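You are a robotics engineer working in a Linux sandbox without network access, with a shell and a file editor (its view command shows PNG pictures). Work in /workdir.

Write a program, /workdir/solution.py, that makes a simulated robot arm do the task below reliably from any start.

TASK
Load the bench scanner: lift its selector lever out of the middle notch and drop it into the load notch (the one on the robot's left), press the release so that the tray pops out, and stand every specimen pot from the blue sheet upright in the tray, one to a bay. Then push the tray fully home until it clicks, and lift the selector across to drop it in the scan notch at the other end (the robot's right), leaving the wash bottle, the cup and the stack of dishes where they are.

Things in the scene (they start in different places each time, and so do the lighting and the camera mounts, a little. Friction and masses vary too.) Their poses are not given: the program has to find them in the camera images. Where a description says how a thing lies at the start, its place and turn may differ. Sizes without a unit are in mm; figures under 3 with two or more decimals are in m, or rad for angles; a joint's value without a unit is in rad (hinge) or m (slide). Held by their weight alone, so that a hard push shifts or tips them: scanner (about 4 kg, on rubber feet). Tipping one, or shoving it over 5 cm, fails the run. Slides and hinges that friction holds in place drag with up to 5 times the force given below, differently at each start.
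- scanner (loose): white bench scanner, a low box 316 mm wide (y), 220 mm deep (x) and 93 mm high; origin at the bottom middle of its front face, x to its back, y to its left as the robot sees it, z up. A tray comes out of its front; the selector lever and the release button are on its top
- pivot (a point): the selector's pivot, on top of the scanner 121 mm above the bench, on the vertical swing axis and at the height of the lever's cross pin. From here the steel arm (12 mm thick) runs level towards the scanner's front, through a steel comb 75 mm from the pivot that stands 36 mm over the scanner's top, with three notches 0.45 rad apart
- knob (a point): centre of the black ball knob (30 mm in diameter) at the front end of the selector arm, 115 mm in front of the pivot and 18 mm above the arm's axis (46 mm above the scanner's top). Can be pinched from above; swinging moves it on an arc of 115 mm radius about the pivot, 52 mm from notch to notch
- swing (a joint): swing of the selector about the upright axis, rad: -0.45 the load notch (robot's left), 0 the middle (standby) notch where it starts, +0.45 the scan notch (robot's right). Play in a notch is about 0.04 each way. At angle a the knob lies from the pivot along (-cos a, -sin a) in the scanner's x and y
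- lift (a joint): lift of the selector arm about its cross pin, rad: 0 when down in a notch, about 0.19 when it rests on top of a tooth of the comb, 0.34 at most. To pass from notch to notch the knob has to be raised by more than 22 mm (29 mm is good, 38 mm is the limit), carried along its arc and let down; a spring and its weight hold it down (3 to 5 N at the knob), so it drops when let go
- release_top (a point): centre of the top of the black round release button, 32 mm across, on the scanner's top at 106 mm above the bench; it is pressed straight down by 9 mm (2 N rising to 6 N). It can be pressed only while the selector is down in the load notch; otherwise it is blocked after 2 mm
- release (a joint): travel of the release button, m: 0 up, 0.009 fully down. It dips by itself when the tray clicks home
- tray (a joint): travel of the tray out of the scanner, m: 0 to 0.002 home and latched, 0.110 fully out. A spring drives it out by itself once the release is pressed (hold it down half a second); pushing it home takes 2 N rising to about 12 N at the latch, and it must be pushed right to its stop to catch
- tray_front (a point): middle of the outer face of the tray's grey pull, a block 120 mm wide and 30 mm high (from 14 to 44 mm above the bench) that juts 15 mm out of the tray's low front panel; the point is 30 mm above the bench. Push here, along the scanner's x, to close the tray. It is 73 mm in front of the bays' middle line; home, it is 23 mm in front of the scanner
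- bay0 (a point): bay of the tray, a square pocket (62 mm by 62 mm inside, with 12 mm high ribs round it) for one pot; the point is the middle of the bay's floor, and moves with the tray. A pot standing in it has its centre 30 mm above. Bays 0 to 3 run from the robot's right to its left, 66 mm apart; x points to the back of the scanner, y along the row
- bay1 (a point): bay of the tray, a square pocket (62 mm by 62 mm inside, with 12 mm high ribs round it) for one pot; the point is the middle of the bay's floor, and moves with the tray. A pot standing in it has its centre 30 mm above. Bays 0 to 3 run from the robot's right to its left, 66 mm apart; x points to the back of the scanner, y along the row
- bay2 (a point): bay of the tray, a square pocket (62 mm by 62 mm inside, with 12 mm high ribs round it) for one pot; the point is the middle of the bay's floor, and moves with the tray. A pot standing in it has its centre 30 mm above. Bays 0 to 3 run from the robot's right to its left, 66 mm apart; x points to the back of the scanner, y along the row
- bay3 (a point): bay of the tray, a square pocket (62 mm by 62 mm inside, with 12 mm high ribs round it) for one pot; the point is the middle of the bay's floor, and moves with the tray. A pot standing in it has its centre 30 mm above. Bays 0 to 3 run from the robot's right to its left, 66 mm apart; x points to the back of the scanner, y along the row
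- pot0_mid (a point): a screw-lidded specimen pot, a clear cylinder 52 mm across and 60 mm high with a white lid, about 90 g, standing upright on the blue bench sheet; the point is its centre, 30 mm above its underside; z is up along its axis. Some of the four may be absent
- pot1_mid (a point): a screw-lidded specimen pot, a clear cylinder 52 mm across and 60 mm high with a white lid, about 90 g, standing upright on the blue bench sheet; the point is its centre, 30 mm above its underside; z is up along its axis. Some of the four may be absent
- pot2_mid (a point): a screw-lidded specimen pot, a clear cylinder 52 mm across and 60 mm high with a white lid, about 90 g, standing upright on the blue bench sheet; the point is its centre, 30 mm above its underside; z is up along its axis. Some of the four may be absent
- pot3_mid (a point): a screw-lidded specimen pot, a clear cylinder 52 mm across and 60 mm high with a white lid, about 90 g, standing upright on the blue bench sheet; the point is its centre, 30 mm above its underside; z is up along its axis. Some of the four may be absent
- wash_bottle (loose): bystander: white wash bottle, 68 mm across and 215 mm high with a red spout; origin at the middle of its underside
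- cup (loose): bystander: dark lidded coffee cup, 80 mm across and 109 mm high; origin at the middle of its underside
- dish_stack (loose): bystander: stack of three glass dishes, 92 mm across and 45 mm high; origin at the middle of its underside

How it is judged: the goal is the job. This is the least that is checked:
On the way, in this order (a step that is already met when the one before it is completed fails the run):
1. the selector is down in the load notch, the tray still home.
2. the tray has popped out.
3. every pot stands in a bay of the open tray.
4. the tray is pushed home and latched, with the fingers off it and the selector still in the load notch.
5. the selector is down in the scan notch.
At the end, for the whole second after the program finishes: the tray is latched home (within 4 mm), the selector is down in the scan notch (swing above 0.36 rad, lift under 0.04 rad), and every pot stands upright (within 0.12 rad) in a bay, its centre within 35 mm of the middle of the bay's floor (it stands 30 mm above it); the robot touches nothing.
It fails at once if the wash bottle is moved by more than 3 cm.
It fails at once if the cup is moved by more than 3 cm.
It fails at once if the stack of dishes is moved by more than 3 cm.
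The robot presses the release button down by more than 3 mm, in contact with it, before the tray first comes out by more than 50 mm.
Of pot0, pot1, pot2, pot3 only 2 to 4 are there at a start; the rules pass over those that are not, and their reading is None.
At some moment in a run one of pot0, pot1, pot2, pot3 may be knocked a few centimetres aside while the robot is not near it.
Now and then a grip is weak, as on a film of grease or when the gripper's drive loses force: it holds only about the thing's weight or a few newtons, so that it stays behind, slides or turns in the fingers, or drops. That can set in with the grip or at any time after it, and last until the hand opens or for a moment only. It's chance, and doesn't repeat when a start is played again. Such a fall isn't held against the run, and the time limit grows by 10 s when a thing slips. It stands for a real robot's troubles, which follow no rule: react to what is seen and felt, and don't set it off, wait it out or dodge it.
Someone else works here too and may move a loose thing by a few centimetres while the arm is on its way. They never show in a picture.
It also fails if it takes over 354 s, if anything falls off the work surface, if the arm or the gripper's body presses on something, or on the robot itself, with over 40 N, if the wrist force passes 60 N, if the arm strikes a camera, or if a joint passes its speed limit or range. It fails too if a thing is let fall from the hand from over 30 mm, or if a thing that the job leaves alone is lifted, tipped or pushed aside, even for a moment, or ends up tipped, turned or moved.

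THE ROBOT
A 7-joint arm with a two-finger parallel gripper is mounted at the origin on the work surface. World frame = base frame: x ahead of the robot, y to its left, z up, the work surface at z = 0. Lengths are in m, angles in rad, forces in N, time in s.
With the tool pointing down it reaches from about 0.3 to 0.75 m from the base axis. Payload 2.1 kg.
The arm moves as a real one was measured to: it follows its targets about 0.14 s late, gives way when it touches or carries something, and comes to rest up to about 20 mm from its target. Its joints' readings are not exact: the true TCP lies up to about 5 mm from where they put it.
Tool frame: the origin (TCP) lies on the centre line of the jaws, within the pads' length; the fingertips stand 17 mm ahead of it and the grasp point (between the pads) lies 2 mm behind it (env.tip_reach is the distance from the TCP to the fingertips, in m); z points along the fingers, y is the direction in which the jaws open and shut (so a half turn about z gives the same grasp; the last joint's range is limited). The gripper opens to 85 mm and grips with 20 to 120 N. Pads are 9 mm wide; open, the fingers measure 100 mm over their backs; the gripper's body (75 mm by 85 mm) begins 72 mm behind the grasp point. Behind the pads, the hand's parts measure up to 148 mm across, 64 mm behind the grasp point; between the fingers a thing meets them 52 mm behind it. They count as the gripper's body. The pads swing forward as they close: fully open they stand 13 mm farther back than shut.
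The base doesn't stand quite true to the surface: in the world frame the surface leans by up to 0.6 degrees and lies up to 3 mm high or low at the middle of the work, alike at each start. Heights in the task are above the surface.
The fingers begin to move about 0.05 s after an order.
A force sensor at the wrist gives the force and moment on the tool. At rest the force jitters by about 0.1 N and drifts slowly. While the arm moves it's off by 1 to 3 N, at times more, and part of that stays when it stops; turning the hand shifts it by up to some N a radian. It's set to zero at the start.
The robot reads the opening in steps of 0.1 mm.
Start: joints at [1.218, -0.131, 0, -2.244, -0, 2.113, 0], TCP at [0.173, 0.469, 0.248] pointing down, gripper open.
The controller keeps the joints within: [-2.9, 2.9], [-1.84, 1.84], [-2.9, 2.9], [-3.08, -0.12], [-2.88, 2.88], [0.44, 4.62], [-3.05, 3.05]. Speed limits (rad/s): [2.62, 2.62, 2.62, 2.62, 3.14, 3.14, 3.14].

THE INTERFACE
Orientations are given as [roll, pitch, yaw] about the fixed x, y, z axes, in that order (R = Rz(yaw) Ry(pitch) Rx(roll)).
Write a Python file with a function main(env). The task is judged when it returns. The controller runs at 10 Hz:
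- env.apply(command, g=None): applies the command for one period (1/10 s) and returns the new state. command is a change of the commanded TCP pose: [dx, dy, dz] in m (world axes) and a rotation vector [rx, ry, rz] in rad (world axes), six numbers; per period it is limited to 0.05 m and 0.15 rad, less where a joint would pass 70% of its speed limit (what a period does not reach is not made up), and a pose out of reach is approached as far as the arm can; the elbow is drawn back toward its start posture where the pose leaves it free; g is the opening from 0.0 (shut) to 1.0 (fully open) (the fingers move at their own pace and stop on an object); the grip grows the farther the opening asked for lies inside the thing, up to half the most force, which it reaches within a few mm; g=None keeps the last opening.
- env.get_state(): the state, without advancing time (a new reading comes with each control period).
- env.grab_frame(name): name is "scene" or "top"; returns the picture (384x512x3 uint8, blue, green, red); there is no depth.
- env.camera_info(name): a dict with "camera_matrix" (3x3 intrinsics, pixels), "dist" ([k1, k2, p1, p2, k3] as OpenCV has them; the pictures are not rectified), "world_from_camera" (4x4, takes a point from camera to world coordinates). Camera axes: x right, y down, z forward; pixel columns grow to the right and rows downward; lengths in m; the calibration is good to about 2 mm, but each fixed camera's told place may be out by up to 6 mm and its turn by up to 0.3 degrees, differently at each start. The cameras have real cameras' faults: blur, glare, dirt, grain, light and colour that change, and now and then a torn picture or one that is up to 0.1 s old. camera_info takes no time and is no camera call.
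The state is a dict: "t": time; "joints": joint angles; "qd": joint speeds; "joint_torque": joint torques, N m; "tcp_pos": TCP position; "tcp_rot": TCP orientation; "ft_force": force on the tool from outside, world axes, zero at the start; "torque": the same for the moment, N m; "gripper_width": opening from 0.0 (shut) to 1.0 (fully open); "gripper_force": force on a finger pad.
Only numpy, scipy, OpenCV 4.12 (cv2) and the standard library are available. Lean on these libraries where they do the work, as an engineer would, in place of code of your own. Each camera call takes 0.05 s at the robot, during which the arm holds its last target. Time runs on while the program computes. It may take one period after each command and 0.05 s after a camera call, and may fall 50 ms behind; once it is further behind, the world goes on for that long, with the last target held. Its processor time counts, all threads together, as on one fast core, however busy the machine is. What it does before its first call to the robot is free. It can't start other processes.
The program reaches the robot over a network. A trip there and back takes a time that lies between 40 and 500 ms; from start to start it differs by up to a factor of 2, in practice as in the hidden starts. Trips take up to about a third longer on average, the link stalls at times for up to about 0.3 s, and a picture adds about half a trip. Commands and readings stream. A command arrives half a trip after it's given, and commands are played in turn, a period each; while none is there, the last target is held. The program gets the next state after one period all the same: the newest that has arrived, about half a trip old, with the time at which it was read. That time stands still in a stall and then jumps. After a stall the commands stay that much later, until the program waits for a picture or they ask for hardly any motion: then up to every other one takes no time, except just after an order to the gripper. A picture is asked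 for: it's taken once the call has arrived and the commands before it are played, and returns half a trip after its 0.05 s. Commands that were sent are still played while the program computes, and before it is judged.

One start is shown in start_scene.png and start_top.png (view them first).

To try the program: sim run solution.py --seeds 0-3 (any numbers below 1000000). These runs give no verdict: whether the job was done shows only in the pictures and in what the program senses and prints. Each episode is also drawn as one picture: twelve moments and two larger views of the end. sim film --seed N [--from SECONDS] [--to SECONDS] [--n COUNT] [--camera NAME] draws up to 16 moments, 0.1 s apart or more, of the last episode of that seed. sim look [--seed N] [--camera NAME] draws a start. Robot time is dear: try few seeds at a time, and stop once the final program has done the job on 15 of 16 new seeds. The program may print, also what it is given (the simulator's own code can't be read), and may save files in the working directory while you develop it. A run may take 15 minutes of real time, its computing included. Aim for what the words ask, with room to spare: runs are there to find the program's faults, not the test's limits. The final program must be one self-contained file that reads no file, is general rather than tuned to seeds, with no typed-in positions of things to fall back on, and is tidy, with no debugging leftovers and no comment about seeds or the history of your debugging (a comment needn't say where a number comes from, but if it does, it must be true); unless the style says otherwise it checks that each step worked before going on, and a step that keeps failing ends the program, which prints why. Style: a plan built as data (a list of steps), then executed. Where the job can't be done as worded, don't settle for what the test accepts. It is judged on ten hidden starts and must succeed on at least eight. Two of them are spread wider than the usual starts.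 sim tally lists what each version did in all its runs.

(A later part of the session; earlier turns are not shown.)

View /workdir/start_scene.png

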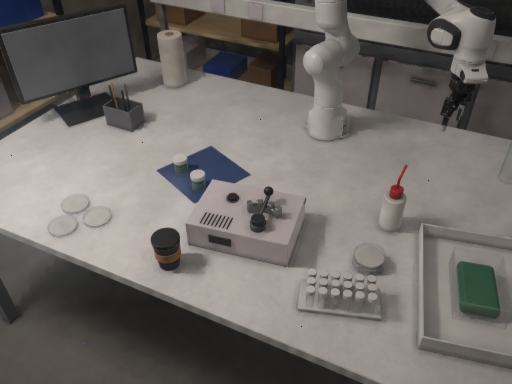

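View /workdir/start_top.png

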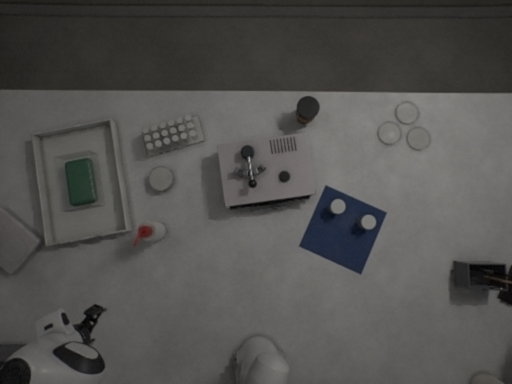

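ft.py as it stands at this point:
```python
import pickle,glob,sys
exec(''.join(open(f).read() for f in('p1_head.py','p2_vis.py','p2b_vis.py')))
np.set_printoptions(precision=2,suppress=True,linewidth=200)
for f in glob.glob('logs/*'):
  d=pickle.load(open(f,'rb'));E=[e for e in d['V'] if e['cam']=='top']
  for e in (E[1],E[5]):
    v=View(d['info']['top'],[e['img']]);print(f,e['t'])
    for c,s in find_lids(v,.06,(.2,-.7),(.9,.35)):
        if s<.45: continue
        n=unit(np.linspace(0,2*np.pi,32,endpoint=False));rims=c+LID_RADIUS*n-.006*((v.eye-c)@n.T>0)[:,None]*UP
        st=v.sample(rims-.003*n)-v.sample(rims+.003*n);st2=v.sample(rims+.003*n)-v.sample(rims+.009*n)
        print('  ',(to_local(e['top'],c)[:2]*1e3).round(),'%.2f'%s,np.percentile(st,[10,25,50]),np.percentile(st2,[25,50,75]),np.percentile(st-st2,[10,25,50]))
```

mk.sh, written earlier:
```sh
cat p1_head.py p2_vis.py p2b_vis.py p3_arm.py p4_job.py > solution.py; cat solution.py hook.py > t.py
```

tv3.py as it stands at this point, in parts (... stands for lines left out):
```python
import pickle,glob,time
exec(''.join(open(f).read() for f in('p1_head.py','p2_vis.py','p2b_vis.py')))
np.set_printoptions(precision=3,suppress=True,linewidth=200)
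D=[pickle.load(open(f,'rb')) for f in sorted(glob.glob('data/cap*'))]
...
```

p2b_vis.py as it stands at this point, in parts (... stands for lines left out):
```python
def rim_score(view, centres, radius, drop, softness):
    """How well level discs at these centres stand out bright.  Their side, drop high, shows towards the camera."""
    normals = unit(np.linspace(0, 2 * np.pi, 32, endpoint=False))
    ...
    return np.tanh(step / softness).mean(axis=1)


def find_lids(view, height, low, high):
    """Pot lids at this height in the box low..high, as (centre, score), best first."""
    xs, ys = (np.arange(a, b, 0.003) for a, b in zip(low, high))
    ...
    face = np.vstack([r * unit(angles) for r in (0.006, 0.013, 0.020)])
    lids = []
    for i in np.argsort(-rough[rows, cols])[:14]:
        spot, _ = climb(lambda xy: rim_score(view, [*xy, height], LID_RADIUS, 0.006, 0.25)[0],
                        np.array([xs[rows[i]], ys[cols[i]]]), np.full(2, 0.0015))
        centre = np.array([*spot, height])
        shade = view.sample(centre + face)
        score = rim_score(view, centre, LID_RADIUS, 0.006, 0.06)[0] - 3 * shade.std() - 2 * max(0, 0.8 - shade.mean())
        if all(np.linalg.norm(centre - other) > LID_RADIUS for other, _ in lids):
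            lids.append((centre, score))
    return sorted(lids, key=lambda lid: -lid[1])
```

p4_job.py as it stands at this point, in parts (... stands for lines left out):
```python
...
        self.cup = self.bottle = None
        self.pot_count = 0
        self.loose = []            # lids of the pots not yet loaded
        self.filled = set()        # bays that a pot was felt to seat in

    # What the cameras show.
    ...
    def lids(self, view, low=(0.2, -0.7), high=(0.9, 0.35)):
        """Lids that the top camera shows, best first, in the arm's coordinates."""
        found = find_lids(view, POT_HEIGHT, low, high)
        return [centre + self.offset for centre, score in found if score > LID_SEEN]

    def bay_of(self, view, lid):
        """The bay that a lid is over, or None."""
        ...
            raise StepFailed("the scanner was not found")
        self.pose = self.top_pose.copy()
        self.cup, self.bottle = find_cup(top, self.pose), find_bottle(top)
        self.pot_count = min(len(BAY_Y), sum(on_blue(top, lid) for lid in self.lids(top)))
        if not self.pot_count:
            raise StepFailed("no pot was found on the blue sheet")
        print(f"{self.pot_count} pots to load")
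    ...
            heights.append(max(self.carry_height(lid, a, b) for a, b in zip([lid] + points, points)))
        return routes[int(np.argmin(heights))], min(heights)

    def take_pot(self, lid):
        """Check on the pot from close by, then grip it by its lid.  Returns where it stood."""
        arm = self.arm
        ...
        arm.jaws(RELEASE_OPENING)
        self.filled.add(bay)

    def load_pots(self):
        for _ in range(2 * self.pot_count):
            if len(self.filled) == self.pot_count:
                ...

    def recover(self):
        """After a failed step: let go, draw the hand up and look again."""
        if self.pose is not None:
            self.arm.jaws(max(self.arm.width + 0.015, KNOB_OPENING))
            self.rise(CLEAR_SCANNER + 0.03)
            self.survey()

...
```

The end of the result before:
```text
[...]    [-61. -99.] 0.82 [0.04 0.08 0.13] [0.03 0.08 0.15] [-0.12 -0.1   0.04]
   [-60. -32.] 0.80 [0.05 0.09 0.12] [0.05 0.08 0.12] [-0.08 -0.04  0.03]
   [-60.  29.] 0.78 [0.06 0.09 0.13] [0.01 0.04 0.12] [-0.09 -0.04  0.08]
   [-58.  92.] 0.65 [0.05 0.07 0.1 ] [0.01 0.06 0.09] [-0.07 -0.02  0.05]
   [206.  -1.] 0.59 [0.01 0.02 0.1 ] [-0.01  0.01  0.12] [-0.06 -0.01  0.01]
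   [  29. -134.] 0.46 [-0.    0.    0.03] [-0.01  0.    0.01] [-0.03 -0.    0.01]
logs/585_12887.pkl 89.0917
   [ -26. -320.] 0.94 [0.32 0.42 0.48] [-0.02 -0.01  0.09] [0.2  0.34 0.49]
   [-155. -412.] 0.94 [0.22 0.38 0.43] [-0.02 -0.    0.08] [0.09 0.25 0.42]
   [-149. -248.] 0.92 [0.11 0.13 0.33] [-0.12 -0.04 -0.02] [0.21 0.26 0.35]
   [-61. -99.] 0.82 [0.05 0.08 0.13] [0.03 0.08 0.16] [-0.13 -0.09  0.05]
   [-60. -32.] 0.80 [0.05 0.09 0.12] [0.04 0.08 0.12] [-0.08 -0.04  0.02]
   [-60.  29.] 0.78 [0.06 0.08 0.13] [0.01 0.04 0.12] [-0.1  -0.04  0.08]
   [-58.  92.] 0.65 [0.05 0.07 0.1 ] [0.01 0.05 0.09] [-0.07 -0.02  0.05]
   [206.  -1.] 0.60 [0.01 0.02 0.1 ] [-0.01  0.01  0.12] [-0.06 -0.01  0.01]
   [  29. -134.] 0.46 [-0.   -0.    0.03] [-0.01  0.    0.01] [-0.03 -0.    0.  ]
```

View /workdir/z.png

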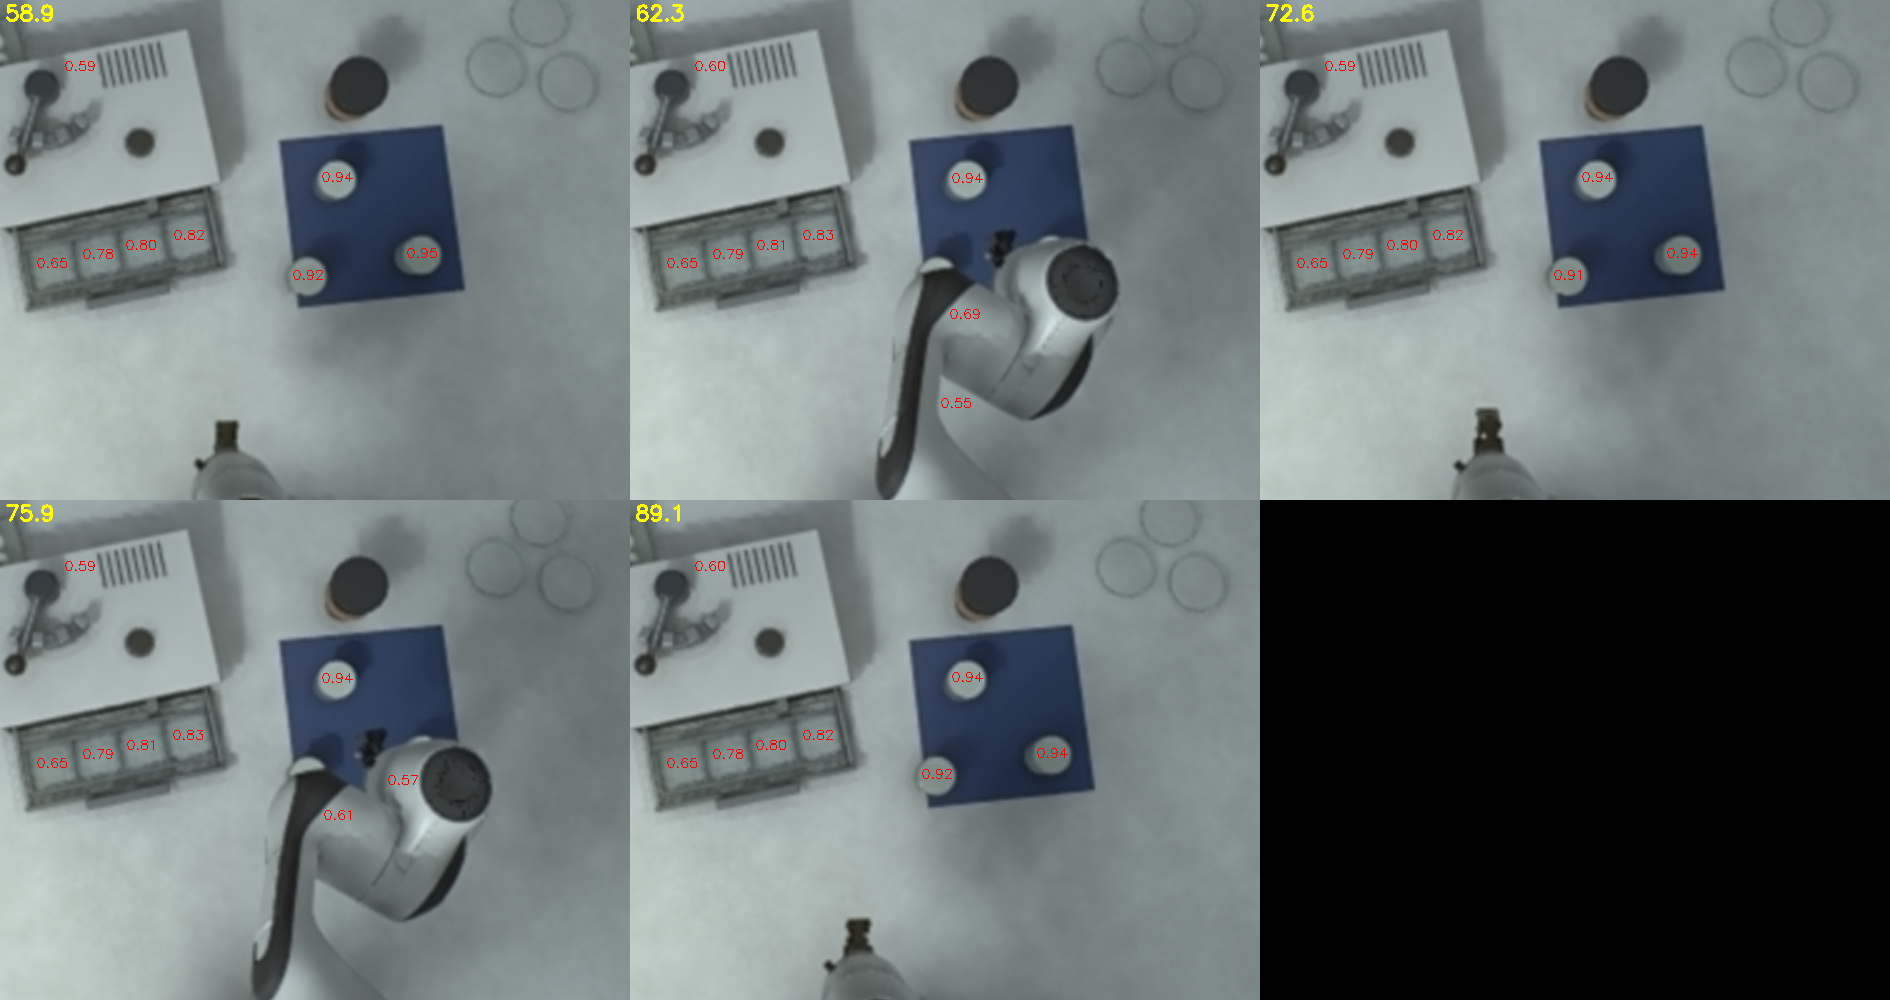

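```bash
cd /workdir; python3 - <<'E'
s=open('p2b_vis.py').read()
a=s.index("def rim_score");b=s.index("def find_lids")
s='''def rim_steps(view, centre):
    """The fall in brightness across the rim of a lid at centre, and the further fall just outside it."""
    normals = unit(np.linspace(0, 2 * np.pi, 32, endpoint=False))
    side_shows = normals @ (view.eye - centre) > 0
    rim = centre + LID_RADIUS * normals - 0.006 * side_shows[:, None] * UP
    inner, outer, beyond = (view.sample(rim + gap * normals) for gap in (-0.003, 0.003, 0.009))
    return inner - outer, np.maximum(outer - beyond, 0)


'''+s[b:]
s=s.replace("rim_score(view, [*xy, height], LID_RADIUS, 0.006, 0.25)[0],","np.tanh(rim_steps(view, np.array([*xy, height]))[0] / 0.25).mean(),")
s=s.replace("""        shade = view.sample(centre + face)
        score = rim_score(view, centre, LID_RADIUS, 0.006, 0.06)[0] - 3 * shade.std() - 2 * max(0, 0.8 - shade.mean())
""","""        shade, (fall, further) = view.sample(centre + face), rim_steps(view, centre)
        score = np.tanh((fall - further) / 0.06).mean() - 3 * shade.std() - 2 * max(0, 0.7 - shade.mean())
""")
open('p2b_vis.py','w').write(s)
s=open('p4_job.py').read()
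a=s.index("    def take_pot");b=s.index("    def load_pots")
s=s[:a]+'''    def in_tray(self, lid):
        return box_distance(to_local(self.pose, lid), *TRAY) < 0.012

    def look_again(self, lid):
        """Stop just short of a pot, where the top camera still sees it, and return where it is now."""
        seen = lid - self.offset
        eye = np.array(self.env.camera_info("top")["world_from_camera"])[:3, 3]
        bearing = np.arctan2(lid[1], lid[0])
        lean = (seen - eye) @ unit(bearing) * 0.4 / eye[2]  # of the line of sight, at the wrist's height
        reach = max(np.linalg.norm(lid[:2]) - 0.12 - max(lean, -0.03), PARK[0])
        height = self.level + CLEAR_POTS + 0.01
        self.travel(reach * unit(bearing) + height * UP, downward(self.grip_heading(lid)), height)
        self.arm.hold(0.2)
        near = [other for other in self.lids(self.look("top"), seen[:2] - 0.12, seen[:2] + 0.12)
                if all(np.linalg.norm((other - pot)[:2]) > POT_RADIUS for pot in self.neighbours(lid))]
        now = min(near, key=lambda other: np.linalg.norm(other - lid), default=lid)
        self.loose = [now if pot is lid else pot for pot in self.loose]
        return now

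    def take_pot(self, lid):
        """Grip a pot by its lid."""
        arm = self.arm
        floor = self.level + (BAY_FLOOR + 0.004 if self.in_tray(lid) else 0)
        arm.move([*lid[:2], arm.pos[2]], downward(self.grip_heading(lid)), speed=0.13)
        arm.move([*lid[:2], floor + POT_HEIGHT + 0.03], speed=0.08)
        arm.settle(0.0015)
        if arm.feel(np.array([*lid[:2], floor + POT_GRIP]), 0.035, 5) is not None:
            raise StepFailed("a finger came down on a pot")
        arm.settle()
        arm.jaws(0)
        self.holding = True
        self.check_pot()

    def pot_lost(self):
        return abs(self.arm.width - 2 * POT_RADIUS) > 0.008

    def check_pot(self):
        if self.pot_lost():
            self.holding = False
            raise StepFailed(f"the pot is not between the fingers (opening {1000 * self.arm.width:.0f} mm)")

    def carry_pot(self, points, height, rot):
        """Lift the held pot's underside to height and carry it through the points."""
        arm = self.arm
        height = max(arm.pos[2], self.level + height + POT_GRIP)
        arm.move([*arm.pos[:2], height], speed=0.06, stop=self.pot_lost)
        arm.hold(0.3)
        for point in points:
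            self.check_pot()
            arm.move([*point[:2], height], rot, speed=0.13, stop=self.pot_lost)
        self.check_pot()

    def let_go(self):
        self.arm.rest()
        self.arm.jaws(RELEASE_OPENING)
        self.holding = False

    def seat_pot(self, bay):
        """Lower the held pot into the bay, feeling about if it meets a rib."""
        arm = self.arm
        seated = BAY_FLOOR + POT_GRIP
        for dx, dy in ((0, 0), (0, 0.005), (0, -0.005), (0.004, 0), (-0.004, 0)):
            x, y = BAY_X + dx, BAY_Y[bay] + dy
            self.rise(self.level + seated + 0.02)
            arm.move(self.at(x, y, seated + 0.022), speed=0.04)
            arm.settle()
            self.check_pot()
            contact = arm.feel(self.at(x, y, seated - 0.018), 0.016, 3)
            self.check_pot()
            if contact is None or contact[2] > self.level + seated + 0.019:
                raise StepFailed("the pot has shifted in the fingers")
            if contact[2] < self.level + seated + 0.007:
                return
        raise StepFailed("the pot does not go down into its bay")

    def put_back(self):
        """Stand the held pot on the bench, where it can be gripped afresh."""
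        arm, spot = self.arm, self.free_spot()
        self.loose = [lid for lid in self.loose if lid is not self.in_hand]
        height = self.carry_height(arm.pos, arm.pos, spot) + 0.015
        self.carry_pot([spot], height, downward(self.grip_heading(spot)))
        arm.rest()
        arm.feel(np.array([*spot[:2], self.level + POT_GRIP - 0.03]), 0.03, 3.5)
        self.let_go()

    def free_spot(self):
        """The place among the pots' starting places, or between them, with most room round it."""
        spots = [(a + b) / 2 + self.offset for a in self.homes for b in self.homes]
        others = [lid for lid in self.loose if lid is not self.in_hand]

        def room(spot):
            local = to_local(self.pose, spot)
            return min(box_distance(local, *BOX), box_distance(local, *TRAY) + 0.02,
                       np.linalg.norm((spot - self.cup)[:2]) - CUP_RADIUS - 0.02,
                       *(np.linalg.norm((spot - lid)[:2]) - LID_RADIUS for lid in others))

        return max(spots, key=room)

    def load_pot(self):
        """Move one pot to the farthest empty bay.  One that has fallen into the tray goes back on the sheet first."""
        bay = max(set(range(self.pot_count)) - self.filled)
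        goal = self.at(BAY_X, BAY_Y[bay], 0)
        lid = min(self.loose, key=lambda lid: (not self.in_tray(lid), self.route(lid, bay)[1], np.linalg.norm(lid - goal)))
        self.arm.jaws(POT_OPENING, wait=False)
        self.in_hand = lid = self.look_again(lid)
        self.take_pot(lid)
        if self.in_tray(lid):
            self.put_back()
            return
        self.scanner_moved()
        self.carry_pot(*self.route(lid, bay), downward(self.pose[2] - np.pi / 2))
        self.scanner_moved()
        self.seat_pot(bay)
        self.let_go()
        self.filled.add(bay)

'''+s[b:]
s=s.replace("""        self.filled = set()  ""","""        self.homes = []            # where the top camera first saw the pots
        self.in_hand, self.holding = None, False
        self.filled = set()  """)
s=s.replace("""        self.pot_count = min(len(BAY_Y), sum(on_blue(top, lid) for lid in self.lids(top)))
""","""        self.homes = [lid for lid in self.lids(top) if on_blue(top, lid)][:len(BAY_Y)]
        self.pot_count = len(self.homes)
""")
s=s.replace("""        if self.pose is not None:
            self.arm.jaws(max(self.arm.width + 0.015, KNOB_OPENING))
""","""        if self.holding:
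            self.put_back()
        if self.pose is not None:
            self.arm.jaws(min(max(self.arm.width + 0.015, KNOB_OPENING), STROKE))
""")
s=s.replace("return [centre + self.offset for centre, score in found if score > LID_SEEN]","return [centre + self.offset for centre, score in found if score > LID_SEEN\n                and box_distance(to_local(self.top_pose, centre), *BOX) > 0.01]")
open('p4_job.py','w').write(s)
E
cat > ft.py <<'E'
import pickle,glob,sys
exec(''.join(open(f).read() for f in('p1_head.py','p2_vis.py','p2b_vis.py')))
for f in glob.glob('logs/*'):
  d=pickle.load(open(f,'rb'));E=[e for e in d['V'] if e['cam']=='top']
  for e in E[:6]:
    v=View(d['info']['top'],[e['img']]);print(f,e['t'],[round(float(s),2) for c,s in find_lids(v,.06,(.2,-.7),(.9,.35))][:7])
E
python3 ft.py; python3 tv3.py | cut -c1-66; sh mk.sh; mkdir old; mv logs/* old; sim run t.py --seeds 0-3
```

```text
logs/590_12886.pkl 0.0 [0.96, 0.96, 0.96, 0.96, 0.26, 0.19, 0.13]
logs/590_12886.pkl 58.525 [0.96, 0.96, 0.96, 0.81, 0.13, 0.04, 0.02]
logs/590_12886.pkl 61.6083 [0.94, 0.27, 0.22, 0.14, 0.05, 0.05, 0.03]
logs/590_12886.pkl 75.275 [0.96, 0.96, 0.96, 0.91, 0.14, 0.05, 0.01]
logs/590_12886.pkl 78.225 [0.96, 0.96, 0.95, 0.21, 0.14, 0.05, 0.04]
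logs/590_12886.pkl 103.3917 [0.96, 0.96, 0.92, 0.91, 0.19, 0.07, 0.02]
logs/585_12887.pkl 0.0 [0.94, 0.9, 0.88, 0.3, 0.29, 0.2, 0.19]
logs/585_12887.pkl 58.9167 [0.94, 0.92, 0.8, 0.25, 0.24, 0.23, 0.19]
logs/585_12887.pkl 62.2667 [0.94, 0.26, 0.24, 0.23, 0.23, 0.17, 0.15]
logs/585_12887.pkl 72.575 [0.94, 0.91, 0.8, 0.24, 0.24, 0.24, 0.18]
logs/585_12887.pkl 75.8667 [0.94, 0.24, 0.23, 0.21, 0.16, 0.16, 0.15]
logs/585_12887.pkl 89.0917 [0.94, 0.92, 0.79, 0.24, 0.24, 0.24, 0.17]
[(0.96, 1), (0.96, 1), (0.96, 1), (0.96, 1), (0.27, 0), (0.18, 0),
[(0.94, 1), (0.9, 1), (0.88, 1), (0.3, 0), (0.26, 0), (0.19, 0), (
[(0.96, 1), (0.95, 1), (0.95, 1), (0.27, 0), (0.17, 0), (0.14, 0),
[(0.96, 1), (0.96, 1), (0.96, 1), (0.24, 0), (0.18, 1), (0.17, 0),
[(0.96, 1), (0.96, 1), (0.31, 0), (0.27, 0), (0.26, 0), (0.21, 0),
[(0.95, 1), (0.95, 1), (0.94, 1), (0.41, 0), (0.34, 0), (0.22, 0),
[(0.95, 1), (0.94, 1), (0.94, 1), (0.88, 1), (0.15, 1), (0.12, 0),
[(0.95, 1), (0.95, 1), (0.95, 1), (0.3, 0), (0.27, 0), (0.24, 0), 
[(0.96, 1), (0.96, 1), (0.95, 1), (0.27, 1), (0.18, 0), (0.1, 1), 
[(0.96, 1), (0.95, 1), (0.95, 1), (0.94, 1), (0.24, 0), (0.23, 0),
[(0.96, 1), (0.96, 1), (0.96, 1), (0.95, 1), (0.36, 0), (0.25, 0),
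[(0.95, 1), (0.95, 1), (0.28, 0), (0.22, 0), (0.19, 0), (0.19, 0),
[(0.95, 1), (0.95, 1), (0.95, 1), (0.28, 0), (0.25, 0), (0.2, 0), 
[(0.96, 1), (0.96, 1), (0.95, 1), (0.95, 1), (0.15, 0), (0.13, 0),
[(0.97, 1), (0.96, 1), (0.22, 0), (0.14, 0), (0.14, 0), (0.13, 1),
[(0.96, 1), (0.96, 1), (0.95, 1), (0.29, 0), (0.29, 0), (0.15, 0),
[(0.96, 1), (0.96, 1), (0.96, 1), (0.39, 0), (0.32, 0), (0.28, 0),
seed 0: ran (208.67 s, 1.3 s of it while the program computed)
  peaks (forces smoothed over 0.04 s; joint_speed as a share of its limit): {'wrist_N': 24.9, 'joint_speed': 0.48}; upsets: ['pot0 knocked at 46.3 s']
  printed:
    4 pots to load
      0.0 s  find the scanner and the pots: done
      6.6 s  go over the scanner: done
     12.5 s  touch the scanner's top: done
     19.5 s  touch the scanner's front: done
     28.4 s  touch the scanner's side: done
       selector [ 2.2 -0.6]
       selector [-45.3  -0.5]
     47.0 s  selector to the load notch: done
       survey 58.3 set() [(array([ -59. , -182.5]), 0.96), (array([ -76.7, -303.7]), 0.96), (array([-168.9, -155.4]), 0.96), (array([-237.7, -258.7]), 0.81), (array([150.9,  20.3]), 0.15)]
     58.3 s  press the release: done
       seat 80.0 3 None [-61.3  97.8  60.2] w 49.4
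       survey 83.9 {3} [(array([ -76.7, -303.7]), 0.96), (array([ -59. , -182.5]), 0.96), (array([-56.7,  99. ]), 0.92), (array([-237.7, -258.9]), 0.91), (array([150.9,  20.3]), 0.16)]
       seat 106.7 2 None [-59.8  32.4  60.4] w 49.3
       survey 110.3 {2, 3} [(array([ -76.7, -303.6]), 0.95), (array([-56.8,  99. ]), 0.91), (array([-237.7, -258.8]), 0.91), (array([-57.9,  31.2]), 0.78), (array([151.7,  19.6]), 0.17)]
       seat 133.3 1 None [-59.5 -33.5  61. ] w 49.3
       survey 136.8 {1, 2, 3} [(array([-237.7, -258.9]), 0.92), (array([-56.8,  99. ]), 0.92), (array([-58.2, -35. ]), 0.84), (array([-57.9,  31.1]), 0.82), (array([151.4,  20. ]), 0.16)]
       seat 160.3 0 None [-60.2 -99.6  59.1] w 49.4
       survey 163.9 {0, 1, 2, 3} [(array([-57.8, -98.5]), 0.94), (array([-56.8,  99. ]), 0.91), (array([-58.2, -35.2]), 0.87), (array([-57.9,  31.1]), 0.79), (array([150.8,  20.5]), 0.19)]
    163.9 s  load the pots: done
    180.4 s  push the tray home: done
       selector [-45.4  -0.3]
       selector [45.8 -0.6]
    202.2 s  selector to the scan notch: done
       survey 205.6 set() [(array([  25.2, -135.6]), 0.19), (array([203.2, 103.1]), 0.16), (array([198.7, 214.2]), 0.14), (array([141.9, -49.9]), 0.06), (array([ 201.3, -143.3]), 0.04)]
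    205.6 s  check the bench: done
       log 590_20881
seed 1: ran (187.67 s, 1.12 s of it while the program computed)
  peaks (forces smoothed over 0.04 s; joint_speed as a share of its limit): {'wrist_N': 25.61, 'joint_speed': 0.5}; upsets: ['pot1 knocked at 38.7 s']
  printed:
    3 pots to load
      0.0 s  find the scanner and the pots: done
      6.5 s  go over the scanner: done
     12.4 s  touch the scanner's top: done
     19.7 s  touch the scanner's front: done
     28.3 s  touch the scanner's side: done
       selector [-0.1 -2. ]
       selector [-44.2  -2.3]
     47.4 s  selector to the load notch: done
       survey 58.9 set() [(array([ -27.3, -317.6]), 0.94), (array([-150. , -247.6]), 0.92), (array([-154.6, -408.8]), 0.79), (array([-60.5,  28.1]), 0.24)]
     58.9 s  press the release: done
       seat 80.7 2 None [-60.5  32.3  61. ] w 49.3
       survey 84.5 {2} [(array([-58. ,  31.8]), 0.95), (array([ -27.3, -317.6]), 0.94), (array([-154.6, -408.8]), 0.79), (array([  26.8, -133.1]), 0.27)]
       seat 107.1 1 None [-59.7 -33.4  60.9] w 49.3
       survey 110.7 {1, 2} [(array([-57.4, -33.3]), 0.96), (array([-58. ,  31.7]), 0.96), (array([-154.6, -408.7]), 0.76), (array([  27.1, -133.2]), 0.22)]
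       seat 136.8 0 None [-61.9 -94.2  61.1] w 49.0
       survey 140.5 {0, 1, 2} [(array([-56.9, -98.3]), 0.97), (array([-57.4, -33.3]), 0.96), (array([-57.9,  31.7]), 0.96), (array([  26.7, -133.1]), 0.26)]
    140.5 s  load the pots: done
    157.2 s  push the tray home: done
       selector [-44.2  -2.3]
       selector [45.3 -1.7]
    181.0 s  selector to the scan notch: done
       survey 184.7 set() [(array([ 63.5, -22.4]), 0.27), (array([  26.8, -133.1]), 0.25), (array([203.4, 136. ]), 0.2), (array([292. ,  34.9]), 0.18)]
    184.7 s  check the bench: done
       log 585_20885
seed 2: ran (194.78 s, 1.18 s of it while the program computed)
  peaks (forces smoothed over 0.04 s; joint_speed as a share of its limit): {'wrist_N': 25.06, 'joint_speed': 0.5}; upsets: ['scanner was moved 19 mm at 6.8 s', 'pot3 knocked at 51.5 s']
  printed:
    3 pots to load
      0.0 s  find the scanner and the pots: done
    the scanner has moved by 19 mm
      8.9 s  go over the scanner: done
     14.2 s  touch the scanner's top: done
     21.4 s  touch the scanner's front: done
     30.0 s  touch the scanner's side: done
       selector [ 2.  -1.8]
       selector [-42.3  -2.9]
     53.7 s  selector to the load notch: done
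       survey 64.6 set() [(array([ 105.2, -390.8]), 0.95), (array([  19.6, -256.9]), 0.95), (array([  92.6, -241.5]), 0.94), (array([-59.8, -37.5]), 0.33)]
     64.6 s  press the release: done
       seat 88.3 2 None [-61.3  32.3  60.2] w 49.3
       survey 91.7 {2} [(array([-58.6,  30.5]), 0.95), (array([ 105.2, -390.8]), 0.94), (array([  92.6, -241.5]), 0.94), (array([ -59.3, -100.5]), 0.24)]
       seat 116.4 1 None [-58.9 -32.9  59.7] w 49.4
       survey 119.7 {1, 2} [(array([-59.2, -34.4]), 0.95), (array([-58.4,  30.4]), 0.95), (array([ 105.2, -390.8]), 0.93), (array([  25.1, -135.6]), 0.29)]
       seat 145.6 0 None [-59.9 -98.9  59.9] w 49.3
       survey 148.8 {0, 1, 2} [(array([-58.5,  30.4]), 0.95), (array([-59.2, -34.5]), 0.95), (array([ -58. , -102.2]), 0.94), (array([ 81.3, -17.2]), 0.3)]
    148.8 s  load the pots: done
    165.8 s  push the tray home: done
       selector [-42.6  -2.5]
       selector [45.8 -1.5]
    188.2 s  selector to the scan notch: done
       survey 191.5 set() [(array([  24.2, -133.9]), 0.2), (array([ 210.4, -260.1]), 0.14), (array([ 377.8, -293.2]), 0.14), (array([157.1,  97.4]), 0.12)]
    191.5 s  check the bench: done
       log 506_20882
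seed 3: ran (180.37 s, 1.3 s of it while the program computed)
  peaks (forces smoothed over 0.04 s; joint_speed as a share of its limit): {'wrist_N': 26.53, 'joint_speed': 0.49}; upsets: ['scanner was moved 25 mm at 5.5 s', 'pot3 knocked at 32.2 s']
  printed:
    3 pots to load
      0.0 s  find the scanner and the pots: done
    the scanner has moved by 25 mm
      7.6 s  go over the scanner: done
     12.5 s  touch the scanner's top: done
     19.3 s  touch the scanner's front: done
     27.9 s  touch the scanner's side: done
       selector [-0.7 -1.4]
       selector [-43.9  -1.7]
     49.9 s  selector to the load notch: done
       survey 60.7 set() [(array([  29.1, -273. ]), 0.96), (array([ -91. , -434.5]), 0.96), (array([  32.9, -441.8]), 0.96), (array([-68. ,  25.3]), 0.37)]
     60.7 s  press the release: done
       seat 82.2 2 None [-59.8  32.8  60.6] w 49.3
       survey 85.6 {2} [(array([ -91. , -434.5]), 0.96), (array([-58.1,  32.8]), 0.96), (array([  32.9, -441.8]), 0.96), (array([  24. , -134.4]), 0.26)]
       seat 109.3 1 None [-58.8 -33.2  60.4] w 50.5
       survey 112.6 {1, 2} [(array([-56.9, -34.3]), 0.97), (array([-58.1,  32.8]), 0.96), (array([  32.9, -441.8]), 0.95), (array([  89.9, -242.4]), 0.27)]
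       seat 134.4 0 None [-59.6 -99.2  61.1] w 49.3
       survey 137.5 {0, 1, 2} [(array([ -56.8, -101.1]), 0.97), (array([-56.9, -34.3]), 0.97), (array([-58.1,  32.8]), 0.96), (array([  24. , -134.4]), 0.26)]
    137.5 s  load the pots: done
    153.6 s  push the tray home: done
       selector [-43.8  -1.8]
       selector [45.5 -0.7]
    174.5 s  selector to the scan notch: done
       survey 177.7 set() [(array([  23.9, -134.4]), 0.27), (array([201.6, 138.8]), 0.23), (array([  90. , -242.4]), 0.22), (array([144.7,  -9.7]), 0.18)]
    177.7 s  check the bench: done
       log 510_20883
seed 0 drawn, picture: /workdir/pics/film_27_0.png
seed 1 drawn, picture: /workdir/pics/film_27_1.png
seed 2 drawn, picture: /workdir/pics/film_27_2.png
seed 3 drawn, picture: /workdir/pics/film_27_3.png
4 run
```

View /workdir/pics/film_27_0.png

```bash
cd /workdir; cat > lg.py <<'E'
import pickle,glob,sys
exec(open('p1_head.py').read())
np.set_printoptions(precision=1,suppress=True,linewidth=200)
d=pickle.load(open(glob.glob('logs/%s*'%sys.argv[1])[0],'rb'));t0,t1=map(float,sys.argv[2:4]);L=d['log'];k=int(sys.argv[4]) if len(sys.argv)>4 else 3
P=d['pose'];rot=lambda v:to_local((0,0,P[2]),v)
for l in L[(L[:,0]>=t0)&(L[:,0]<=t1)][::k]:print('%.1f'%l[0],'tcp',(to_local(P,l[4:7])-d['level']*UP)*1e3,'e',rot(l[4:7]-l[1:4])*1e3,'F',rot(l[7:10]),'w %.1f %.0f'%(l[13]*1e3,l[14]))
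E
python3 lg.py 590 172 181 2; echo; python3 lg.py 585 113 138 3
```

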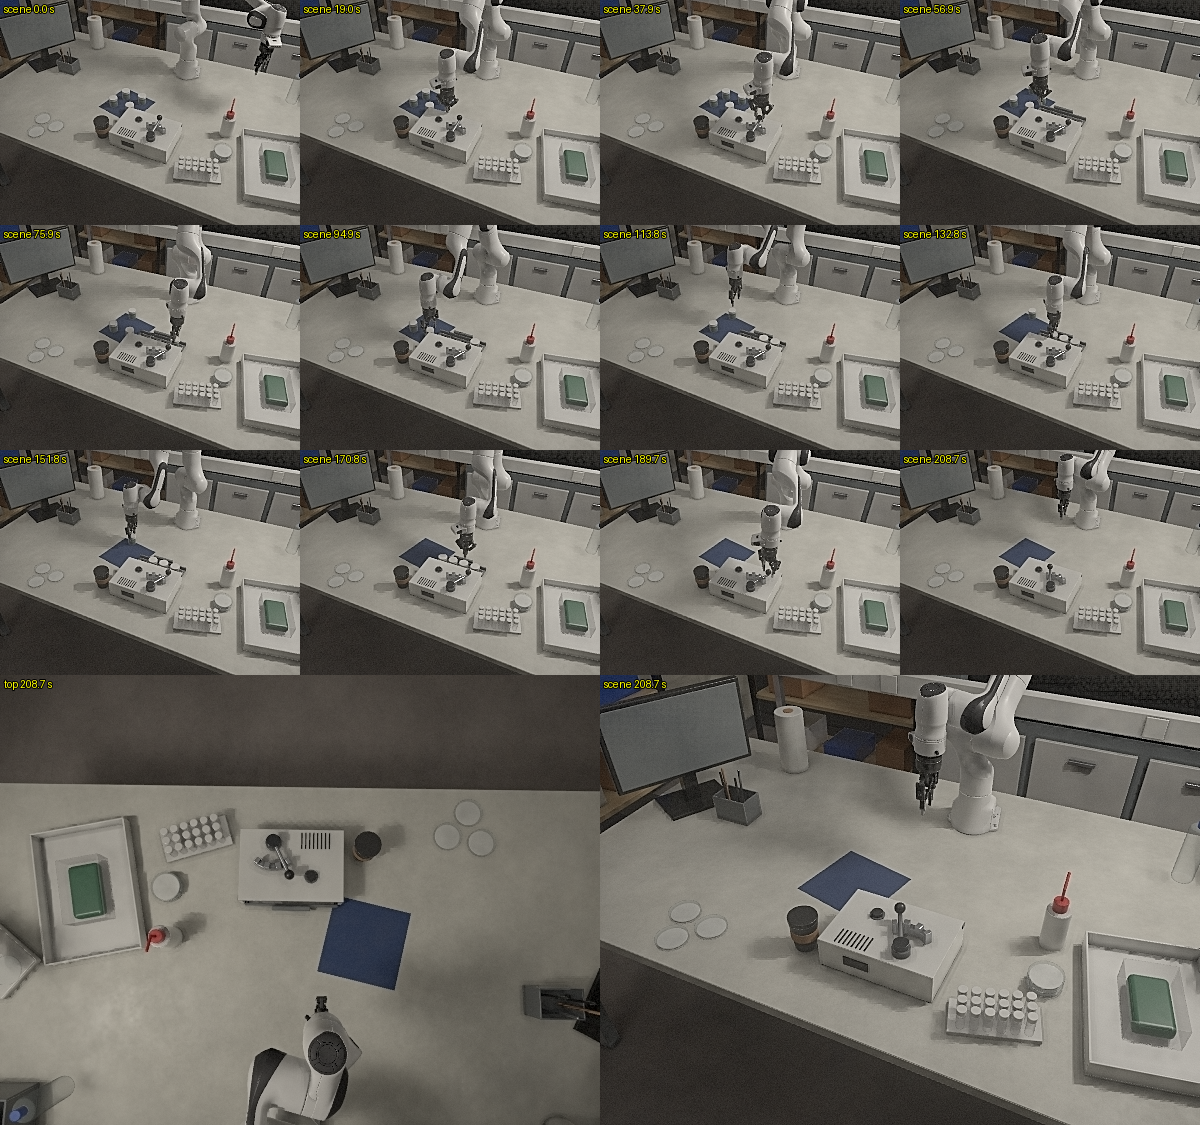

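```text
172.1 tcp [-146.4   -0.6   41.4] e [-18.8  -0.6   2.4] F [ 5.3 -5.2  0.5] w 0.0 0
172.2 tcp [-140.9   -0.8   40.5] e [-20.1  -0.8   1.5] F [ 3.2 -5.5  1.6] w -0.0 1
172.4 tcp [-136.6   -0.9   40.6] e [-22.7  -0.9   1.6] F [ 3.  -4.8  1.9] w -0.0 1
172.7 tcp [-130.5   -0.9   40.6] e [-23.4  -0.9   1.6] F [ 2.6 -4.9  2.1] w -0.0 1
172.8 tcp [-124.3   -1.    40.6] e [-24.   -1.    1.6] F [ 2.9 -5.8  2.5] w -0.0 1
173.1 tcp [-118.    -1.    40.6] e [-24.5  -1.    1.6] F [ 2.7 -5.5  3.2] w -0.0 2
173.2 tcp [-111.9   -1.    40.5] e [-25.3  -1.    1.5] F [ 2.  -5.4  2.5] w -0.0 2
173.4 tcp [-105.4   -1.1   40.5] e [-25.5  -1.1   1.5] F [ 1.9 -6.   3.2] w -0.0 2
173.6 tcp [-99.6  -1.1  40.5] e [-26.6  -1.1   1.5] F [ 1.3 -5.5  3.7] w -0.0 2
173.9 tcp [-92.5  -1.2  40.5] e [-26.4  -1.2   1.5] F [ 1.  -5.8  4.3] w -0.0 2
174.1 tcp [-86.5  -1.2  40.5] e [-27.2  -1.2   1.5] F [ 0.9 -6.2  4.5] w -0.0 2
174.2 tcp [-80.3  -1.2  40.5] e [-27.7  -1.2   1.5] F [ 0.6 -6.2  4.9] w -0.0 2
174.5 tcp [-73.7  -1.3  40.5] e [-28.   -1.3   1.5] F [ 0.5 -6.1  5. ] w -0.0 3
174.7 tcp [-67.5  -1.3  40.5] e [-25.2  -1.3   1.5] F [ 0.2 -6.3  5.6] w -0.0 3
174.8 tcp [-62.3  -1.3  40.5] e [-20.   -1.3   1.5] F [-0.8 -6.5  5.7] w -0.0 3
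175.1 tcp [-57.3  -1.3  40.5] e [-15.   -1.3   1.5] F [-1.8 -7.1  6.8] w -0.0 4
175.2 tcp [-56.2  -1.3  40.5] e [-13.9  -1.3   1.5] F [-1.6 -7.1  6.7] w -0.0 4
175.4 tcp [-56.2  -1.3  40.5] e [-16.9  -1.3   1.5] F [-1.7 -6.9  6.7] w -0.0 4
175.6 tcp [-56.1  -1.3  40.6] e [-19.8  -1.3   1.6] F [-2.3 -6.9  6.5] w -0.0 4
175.8 tcp [-54.   -1.3  40.6] e [-20.7  -1.3   1.6] F [-2.4 -7.1  6.4] w -0.0 4
176.1 tcp [-49.3  -1.4  40.6] e [-19.   -1.4   1.6] F [-2.9 -7.3  6.6] w -0.0 4
176.2 tcp [-42.1  -1.4  40.6] e [-14.8  -1.4   1.6] F [-2.4 -6.9  7.1] w -0.0 4
176.4 tcp [-35.6  -1.4  40.5] e [-11.3  -1.4   1.5] F [-2.6 -7.4  6.8] w -0.0 4
176.6 tcp [-31.6  -1.5  40.4] e [-10.3  -1.5   1.4] F [-4.2 -7.4  9.5] w -0.0 5
176.8 tcp [-31.5  -1.4  40.6] e [-13.2  -1.4   1.6] F [-5.  -7.8  8.5] w -0.0 5
177.0 tcp [-31.4  -1.4  40.6] e [-16.1  -1.4   1.6] F [-6.2 -7.8  8.9] w -0.0 6
177.2 tcp [-31.3  -1.4  40.7] e [-19.   -1.4   1.7] F [-7.5 -8.1  9.5] w -0.0 7
177.5 tcp [-31.2  -1.4  40.7] e [-21.9  -1.4   1.7] F [-9.1 -8.  10.3] w -0.0 7
177.7 tcp [-31.   -1.4  40.8] e [-24.7  -1.4   1.8] F [-10.7  -8.3  11.1] w -0.0 8
177.8 tcp [-30.9  -1.3  40.9] e [-26.1  -1.3   1.9] F [-12.5  -8.5  11.8] w -0.0 9
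178.1 tcp [-30.8  -1.3  41. ] e [-26.   -1.3   2. ] F [-13.9  -8.9  12.8] w -0.0 10
178.2 tcp [-30.8  -1.3  41. ] e [-26.   -1.3   2. ] F [-14.   -8.8  13. ] w -0.0 10
178.4 tcp [-30.8  -1.3  41. ] e [-22.2  -1.3   2. ] F [-13.9  -8.7  12.9] w -0.0 10
178.7 tcp [-30.8  -1.3  41. ] e [-12.9  -1.3   2. ] F [-13.9  -8.7  12.9] w -0.0 10
178.8 tcp [-30.9  -1.3  40.8] e [-1.4 -1.3  1.8] F [-13.   -8.6  14.4] w -0.0 10
179.1 tcp [-31.3  -1.3  40.6] e [ 9.1 -1.3  1.6] F [-8.9 -8.6 13.6] w -0.0 7
179.2 tcp [-31.7  -1.3  40.1] e [15.6 -1.3  1.1] F [-3.6 -8.2  9.9] w 0.0 5
179.4 tcp [-33.9   0.2  35.1] e [14.4  0.2 -3.9] F [ 2.  -6.4  1.6] w 0.0 1
179.7 tcp [-34.    3.2  31.4] e [14.3  3.2 -7.6] F [ 5.3 -5.1  0.1] w 0.0 0
179.8 tcp [-33.9   4.4  30.8] e [14.4  4.4 -8.2] F [ 4.8 -5.6  0.2] w 0.0 0
180.0 tcp [-33.9   4.4  30.8] e [22.1  4.4 -8.2] F [ 4.8 -5.6  0.2] w 0.0 0
180.2 tcp [-33.9   4.4  30.7] e [34.1  4.4 -8.3] F [ 5.1 -5.5  0.5] w 0.0 0
180.5 tcp [-37.1   4.7  27.9] e [ 33.2   4.7 -11.1] F [ 5.8 -4.9  0.4] w 0.0 0
180.6 tcp [-44.4   4.6  25.2] e [ 25.9   4.6 -23.6] F [ 5.  -5.8  0.5] w 0.0 0
180.8 tcp [-51.7   4.5  26. ] e [ 18.6   4.5 -47.7] F [ 5.1 -5.3 -0.3] w 20.8 0

113.1 tcp [-337.6  -99.3  199.4] e [-27.  100.6  34.3] F [-5.1  7.5  0. ] w 78.0 0
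113.4 tcp [-314.8 -172.4  182.5] e [-22.8  90.2  35.9] F [-4.9  7.1 -1.1] w 78.0 0
113.7 tcp [-298.6 -249.2  156. ] e [-8.2 18.9 11. ] F [-6.2  5.1  0.2] w 78.0 0
115.0 tcp [-290.9 -273.3  141.4] e [-13.1   8.   -3.6] F [-5.6  6.7  0.6] w 78.0 0
115.3 tcp [-280.6 -275.7  146.7] e [-33.1  37.7   1.7] F [-5.2  7.2  0.5] w 78.0 0
115.6 tcp [-255.2 -303.1  151.5] e [-45.1  50.    6.5] F [-5.6  6.6  0.5] w 78.0 0
115.9 tcp [-220.  -341.3  150.2] e [-43.9  47.7   5.2] F [-5.1  7.2 -0.2] w 78.0 0
116.2 tcp [-185.2 -379.8  148.1] e [-28.8  30.    3.1] F [-5.3  7.1 -0.4] w 78.0 0
116.5 tcp [-161.5 -405.4  145.8] e [-6.5  5.9 11.7] F [-4.8  6.   0.1] w 78.0 0
116.8 tcp [-155.  -411.   138.9] e [-0.   0.4 38. ] F [-5.6  7.   1. ] w 78.0 0
117.1 tcp [-154.2 -411.1  109.4] e [ 0.7  0.2 19.4] F [-6.4  6.9 -0.3] w 78.0 0
117.4 tcp [-154.1 -410.9   87.6] e [ 0.8  0.5 -2.4] F [-5.6  6.9 -0.5] w 78.0 0
117.7 tcp [-153.3 -410.6   87.1] e [ 1.7  0.7 -2.9] F [-5.7  6.7  0.4] w 78.0 0
118.0 tcp [-152.9 -410.7   87.6] e [ 2.1  0.7 -2.4] F [-5.7  7.1  0.3] w 78.0 0
118.3 tcp [-152.1 -411.6   90.8] e [ 2.9 -0.3  0.8] F [-5.3  6.4  0.2] w 78.0 0
118.6 tcp [-151.4 -410.9   90.7] e [3.6 0.5 0.7] F [-5.6  6.4  0. ] w 78.0 0
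118.9 tcp [-151.  -410.5   90.5] e [4.  0.9 0.5] F [-5.5  6.7 -0. ] w 78.0 0
119.2 tcp [-153.1 -411.9   90.3] e [ 1.8 -0.5  0.3] F [-5.6  6.9  0.4] w 78.0 0
119.5 tcp [-153.  -411.6   90.4] e [ 2.  -0.2  0.4] F [-5.7  7.   0.3] w 78.0 0
119.8 tcp [-153.1 -411.5   90.3] e [ 1.8 -0.1  0.3] F [-5.7  6.8  0.2] w 78.0 0
120.1 tcp [-155.  -411.3   90.1] e [0.  0.1 0.1] F [-5.6  6.4  0.2] w 78.0 0
120.4 tcp [-154.9 -411.1   90.3] e [ 0.1  0.3 10.4] F [-5.6  6.6  0.3] w 78.0 0
120.7 tcp [-155.5 -409.9   87.5] e [-0.6  1.4 17.8] F [-4.9  6.3  0.7] w 78.0 0
121.0 tcp [-155.9 -408.9   77.3] e [-0.9  2.4 17.8] F [-5.2  6.8 -0. ] w 78.0 0
121.3 tcp [-155.8 -409.    66.8] e [-0.8  2.4 17.4] F [-5.3  6.3  0.3] w 78.0 0
121.6 tcp [-156.4 -408.8   56.8] e [-1.5  2.5 10.8] F [-6.2  6.9 -0.1] w 78.0 0
121.9 tcp [-156.4 -409.4   48.4] e [-1.4  2.   2.4] F [-5.5  6.7  0.2] w 78.0 0
122.2 tcp [-155.6 -410.2   48.3] e [-0.6  1.2  2.3] F [-5.5  6.4  0.5] w 78.0 0
122.5 tcp [-155.5 -410.3   48.4] e [-0.6  1.1  2.4] F [-5.7  6.4  0.3] w 78.0 0
122.8 tcp [-155.6 -410.3   48.4] e [-0.6  1.1  2.4] F [-5.7  6.5  0.4] w 78.0 0
123.1 tcp [-155.6 -410.3   48.4] e [-0.6  1.1  2.4] F [-5.7  6.4  0.6] w 78.0 0
123.4 tcp [-155.7 -410.5   47.5] e [-0.7  0.9  1.5] F [-5.6  6.7  0.1] w 78.0 0
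123.7 tcp [-155.6 -410.7   47. ] e [-0.6  0.7  1. ] F [-5.5  6.3  0.4] w 78.0 0
124.0 tcp [-155.3 -411.    46.8] e [-0.3  0.4  0.8] F [-5.5  6.6  0.5] w 78.0 0
124.3 tcp [-155.  -411.3   46.1] e [-0.1  0.1  0.1] F [-5.5  6.6  0.2] w 78.0 0
124.6 tcp [-154.9 -411.4   46.2] e [ 0.  -0.   0.2] F [-5.5  6.6  0. ] w 68.3 0
124.9 tcp [-153.7 -412.6   47.2] e [ 1.2 -1.2  1.2] F [-5.4  6.7 -0.9] w 49.0 63
125.7 tcp [-153.7 -412.8   47. ] e [  1.2  -1.4 -11.9] F [-5.5  6.4  1.2] w 49.0 63
126.0 tcp [-154.2 -413.1   49. ] e [  0.8  -1.8 -34. ] F [-5.8  6.6 -1.4] w 49.0 63
126.3 tcp [-155.7 -414.4   72.2] e [ -0.8  -3.1 -23.8] F [-4.5  5.8 -0.7] w 49.0 63
126.6 tcp [-156.2 -414.6   92.4] e [-1.3 -3.2 -3.6] F [-6.2  6.6  0. ] w 49.0 63
126.8 tcp [-156.5 -414.6   93.4] e [ -5.  -14.7  -2.6] F [-5.6  6.5 -1. ] w 49.0 63
127.2 tcp [-155.2 -410.5   91.7] e [-13.1 -41.4  -4.3] F [-6.6  6.4 -1.1] w 49.0 63
127.4 tcp [-144.6 -386.4   89.7] e [-15.9 -61.4  -6.3] F [-6.1  6.7 -0.4] w 49.0 63
127.8 tcp [-129.3 -341.6   90.3] e [-16.4 -68.5  -5.7] F [-5.1  6.5 -0.1] w 49.0 63
128.1 tcp [-113.8 -289.8   90.7] e [-17.2 -70.3  -5.3] F [-5.8  6.4 -1.6] w 49.0 63
128.4 tcp [ -98.  -234.6   90.9] e [-16.5 -65.1  -5.1] F [-5.2  5.8 -0.3] w 49.0 63
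128.7 tcp [ -83.5 -182.4   91.2] e [-14.3 -53.2  -4.8] F [-4.8  7.   0.1] w 49.0 63
128.9 tcp [ -72.2 -141.4   91.4] e [-10.6 -37.1  -4.6] F [-6.5  7.1  0.3] w 49.0 63
129.6 tcp [ -61.1 -101.7   91.4] e [-1.1 -2.7 -3. ] F [-5.7  7.  -0.9] w 49.0 63
129.9 tcp [ -61.  -101.7   91.3] e [-1.  -2.7  9.6] F [-5.7  6.5 -0.7] w 49.0 63
130.2 tcp [ -62.9 -102.1   85. ] e [-2.9 -3.1  5. ] F [-5.5  6.4 -0.7] w 49.0 63
130.5 tcp [ -63.7 -102.6   77.1] e [-3.7 -3.6 -2.9] F [-5.5  6.8 -0.7] w 49.0 63
130.8 tcp [ -63.7 -102.8   77. ] e [-3.7 -3.8 -3. ] F [-5.4  6.8 -0.5] w 49.0 63
131.1 tcp [ -61.3 -100.3   78.4] e [-1.3 -1.3 -1.6] F [-5.5  6.9 -1.2] w 49.0 63
131.4 tcp [-60.  -99.6  79.4] e [-0.  -0.6 -0.6] F [-5.5  6.9 -0.8] w 49.0 63
131.7 tcp [ -60.4 -100.5   79.3] e [-0.4 -1.5  4.1] F [-5.5  6.8 -0.7] w 49.0 63
132.0 tcp [ -61.  -100.4   77.6] e [-1.  -1.4  7.2] F [-5.6  6.5 -0.7] w 49.0 63
132.3 tcp [ -60.7 -100.1   72.7] e [-0.7 -1.1  7.1] F [-5.2  6.4 -0.9] w 49.0 63
132.6 tcp [-60.3 -99.8  71.4] e [-0.3 -0.8 -0.7] F [-6.9  7.1  2.8] w 49.0 64
132.9 tcp [-60.2 -99.8  71.6] e [-0.2 -0.8 -5.7] F [-6.   6.6  0.7] w 49.0 63
133.2 tcp [-59.9 -99.8  72.2] e [ 0.1 -2.6 -6.5] F [-5.4  6.5 -0.7] w 49.0 63
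133.5 tcp [-58.8 -99.2  74.8] e [ 1.2 -5.2 -5.2] F [-5.7  6.5 -0.6] w 49.0 63
133.7 tcp [-57.9 -97.7  75.8] e [ 2.1 -3.7 -4.2] F [-5.3  6.8 -0.8] w 49.0 63
134.1 tcp [-57.  -95.1  77.2] e [ 3.  -1.1 -2.8] F [-5.6  6.7 -1.2] w 49.0 63
134.4 tcp [-57.2 -95.6  77.2] e [ 2.8 -1.6 -2.8] F [-5.6  6.7 -0.9] w 49.0 63
134.7 tcp [-58.7 -94.7  78.8] e [ 1.3 -0.7 -1.2] F [-5.6  6.7 -1.3] w 49.0 63
135.0 tcp [-59.4 -94.4  79.6] e [ 0.6 -0.4  1.2] F [-5.5  6.7 -0.7] w 49.0 63
135.3 tcp [-59.6 -94.4  79.4] e [ 0.4 -0.4  5.8] F [-5.7  6.6 -0.8] w 49.0 63
135.6 tcp [-61.5 -93.9  77.9] e [-1.5  0.1  9.1] F [-5.4  6.6 -0.4] w 49.0 63
135.9 tcp [-62.6 -93.7  74.1] e [-2.6  0.3 10.1] F [-5.5  6.5 -0.9] w 49.0 63
136.2 tcp [-62.9 -93.7  68.9] e [-2.9  0.3  9.7] F [-5.5  6.8 -0.6] w 49.0 63
136.5 tcp [-63.4 -93.7  64.3] e [-3.4  0.3  9.9] F [-5.8  6.7 -0.5] w 49.0 63
136.8 tcp [-61.9 -94.2  61.1] e [-1.9 -0.2  0. ] F [-6.5  6.7  2.3] w 49.0 63
137.1 tcp [-60.6 -94.5  61.2] e [-0.6 -0.5  0.2] F [-5.7  7.  -0.7] w 49.0 63
137.4 tcp [-59.6 -94.8  62. ] e [ 0.4 -0.8  1. ] F [-5.4  6.6 -0.6] w 49.0 63
137.7 tcp [-59.6 -94.8  62. ] e [ 0.4 -0.8  0.9] F [-5.5  6.6 -0.5] w 49.0 63
```

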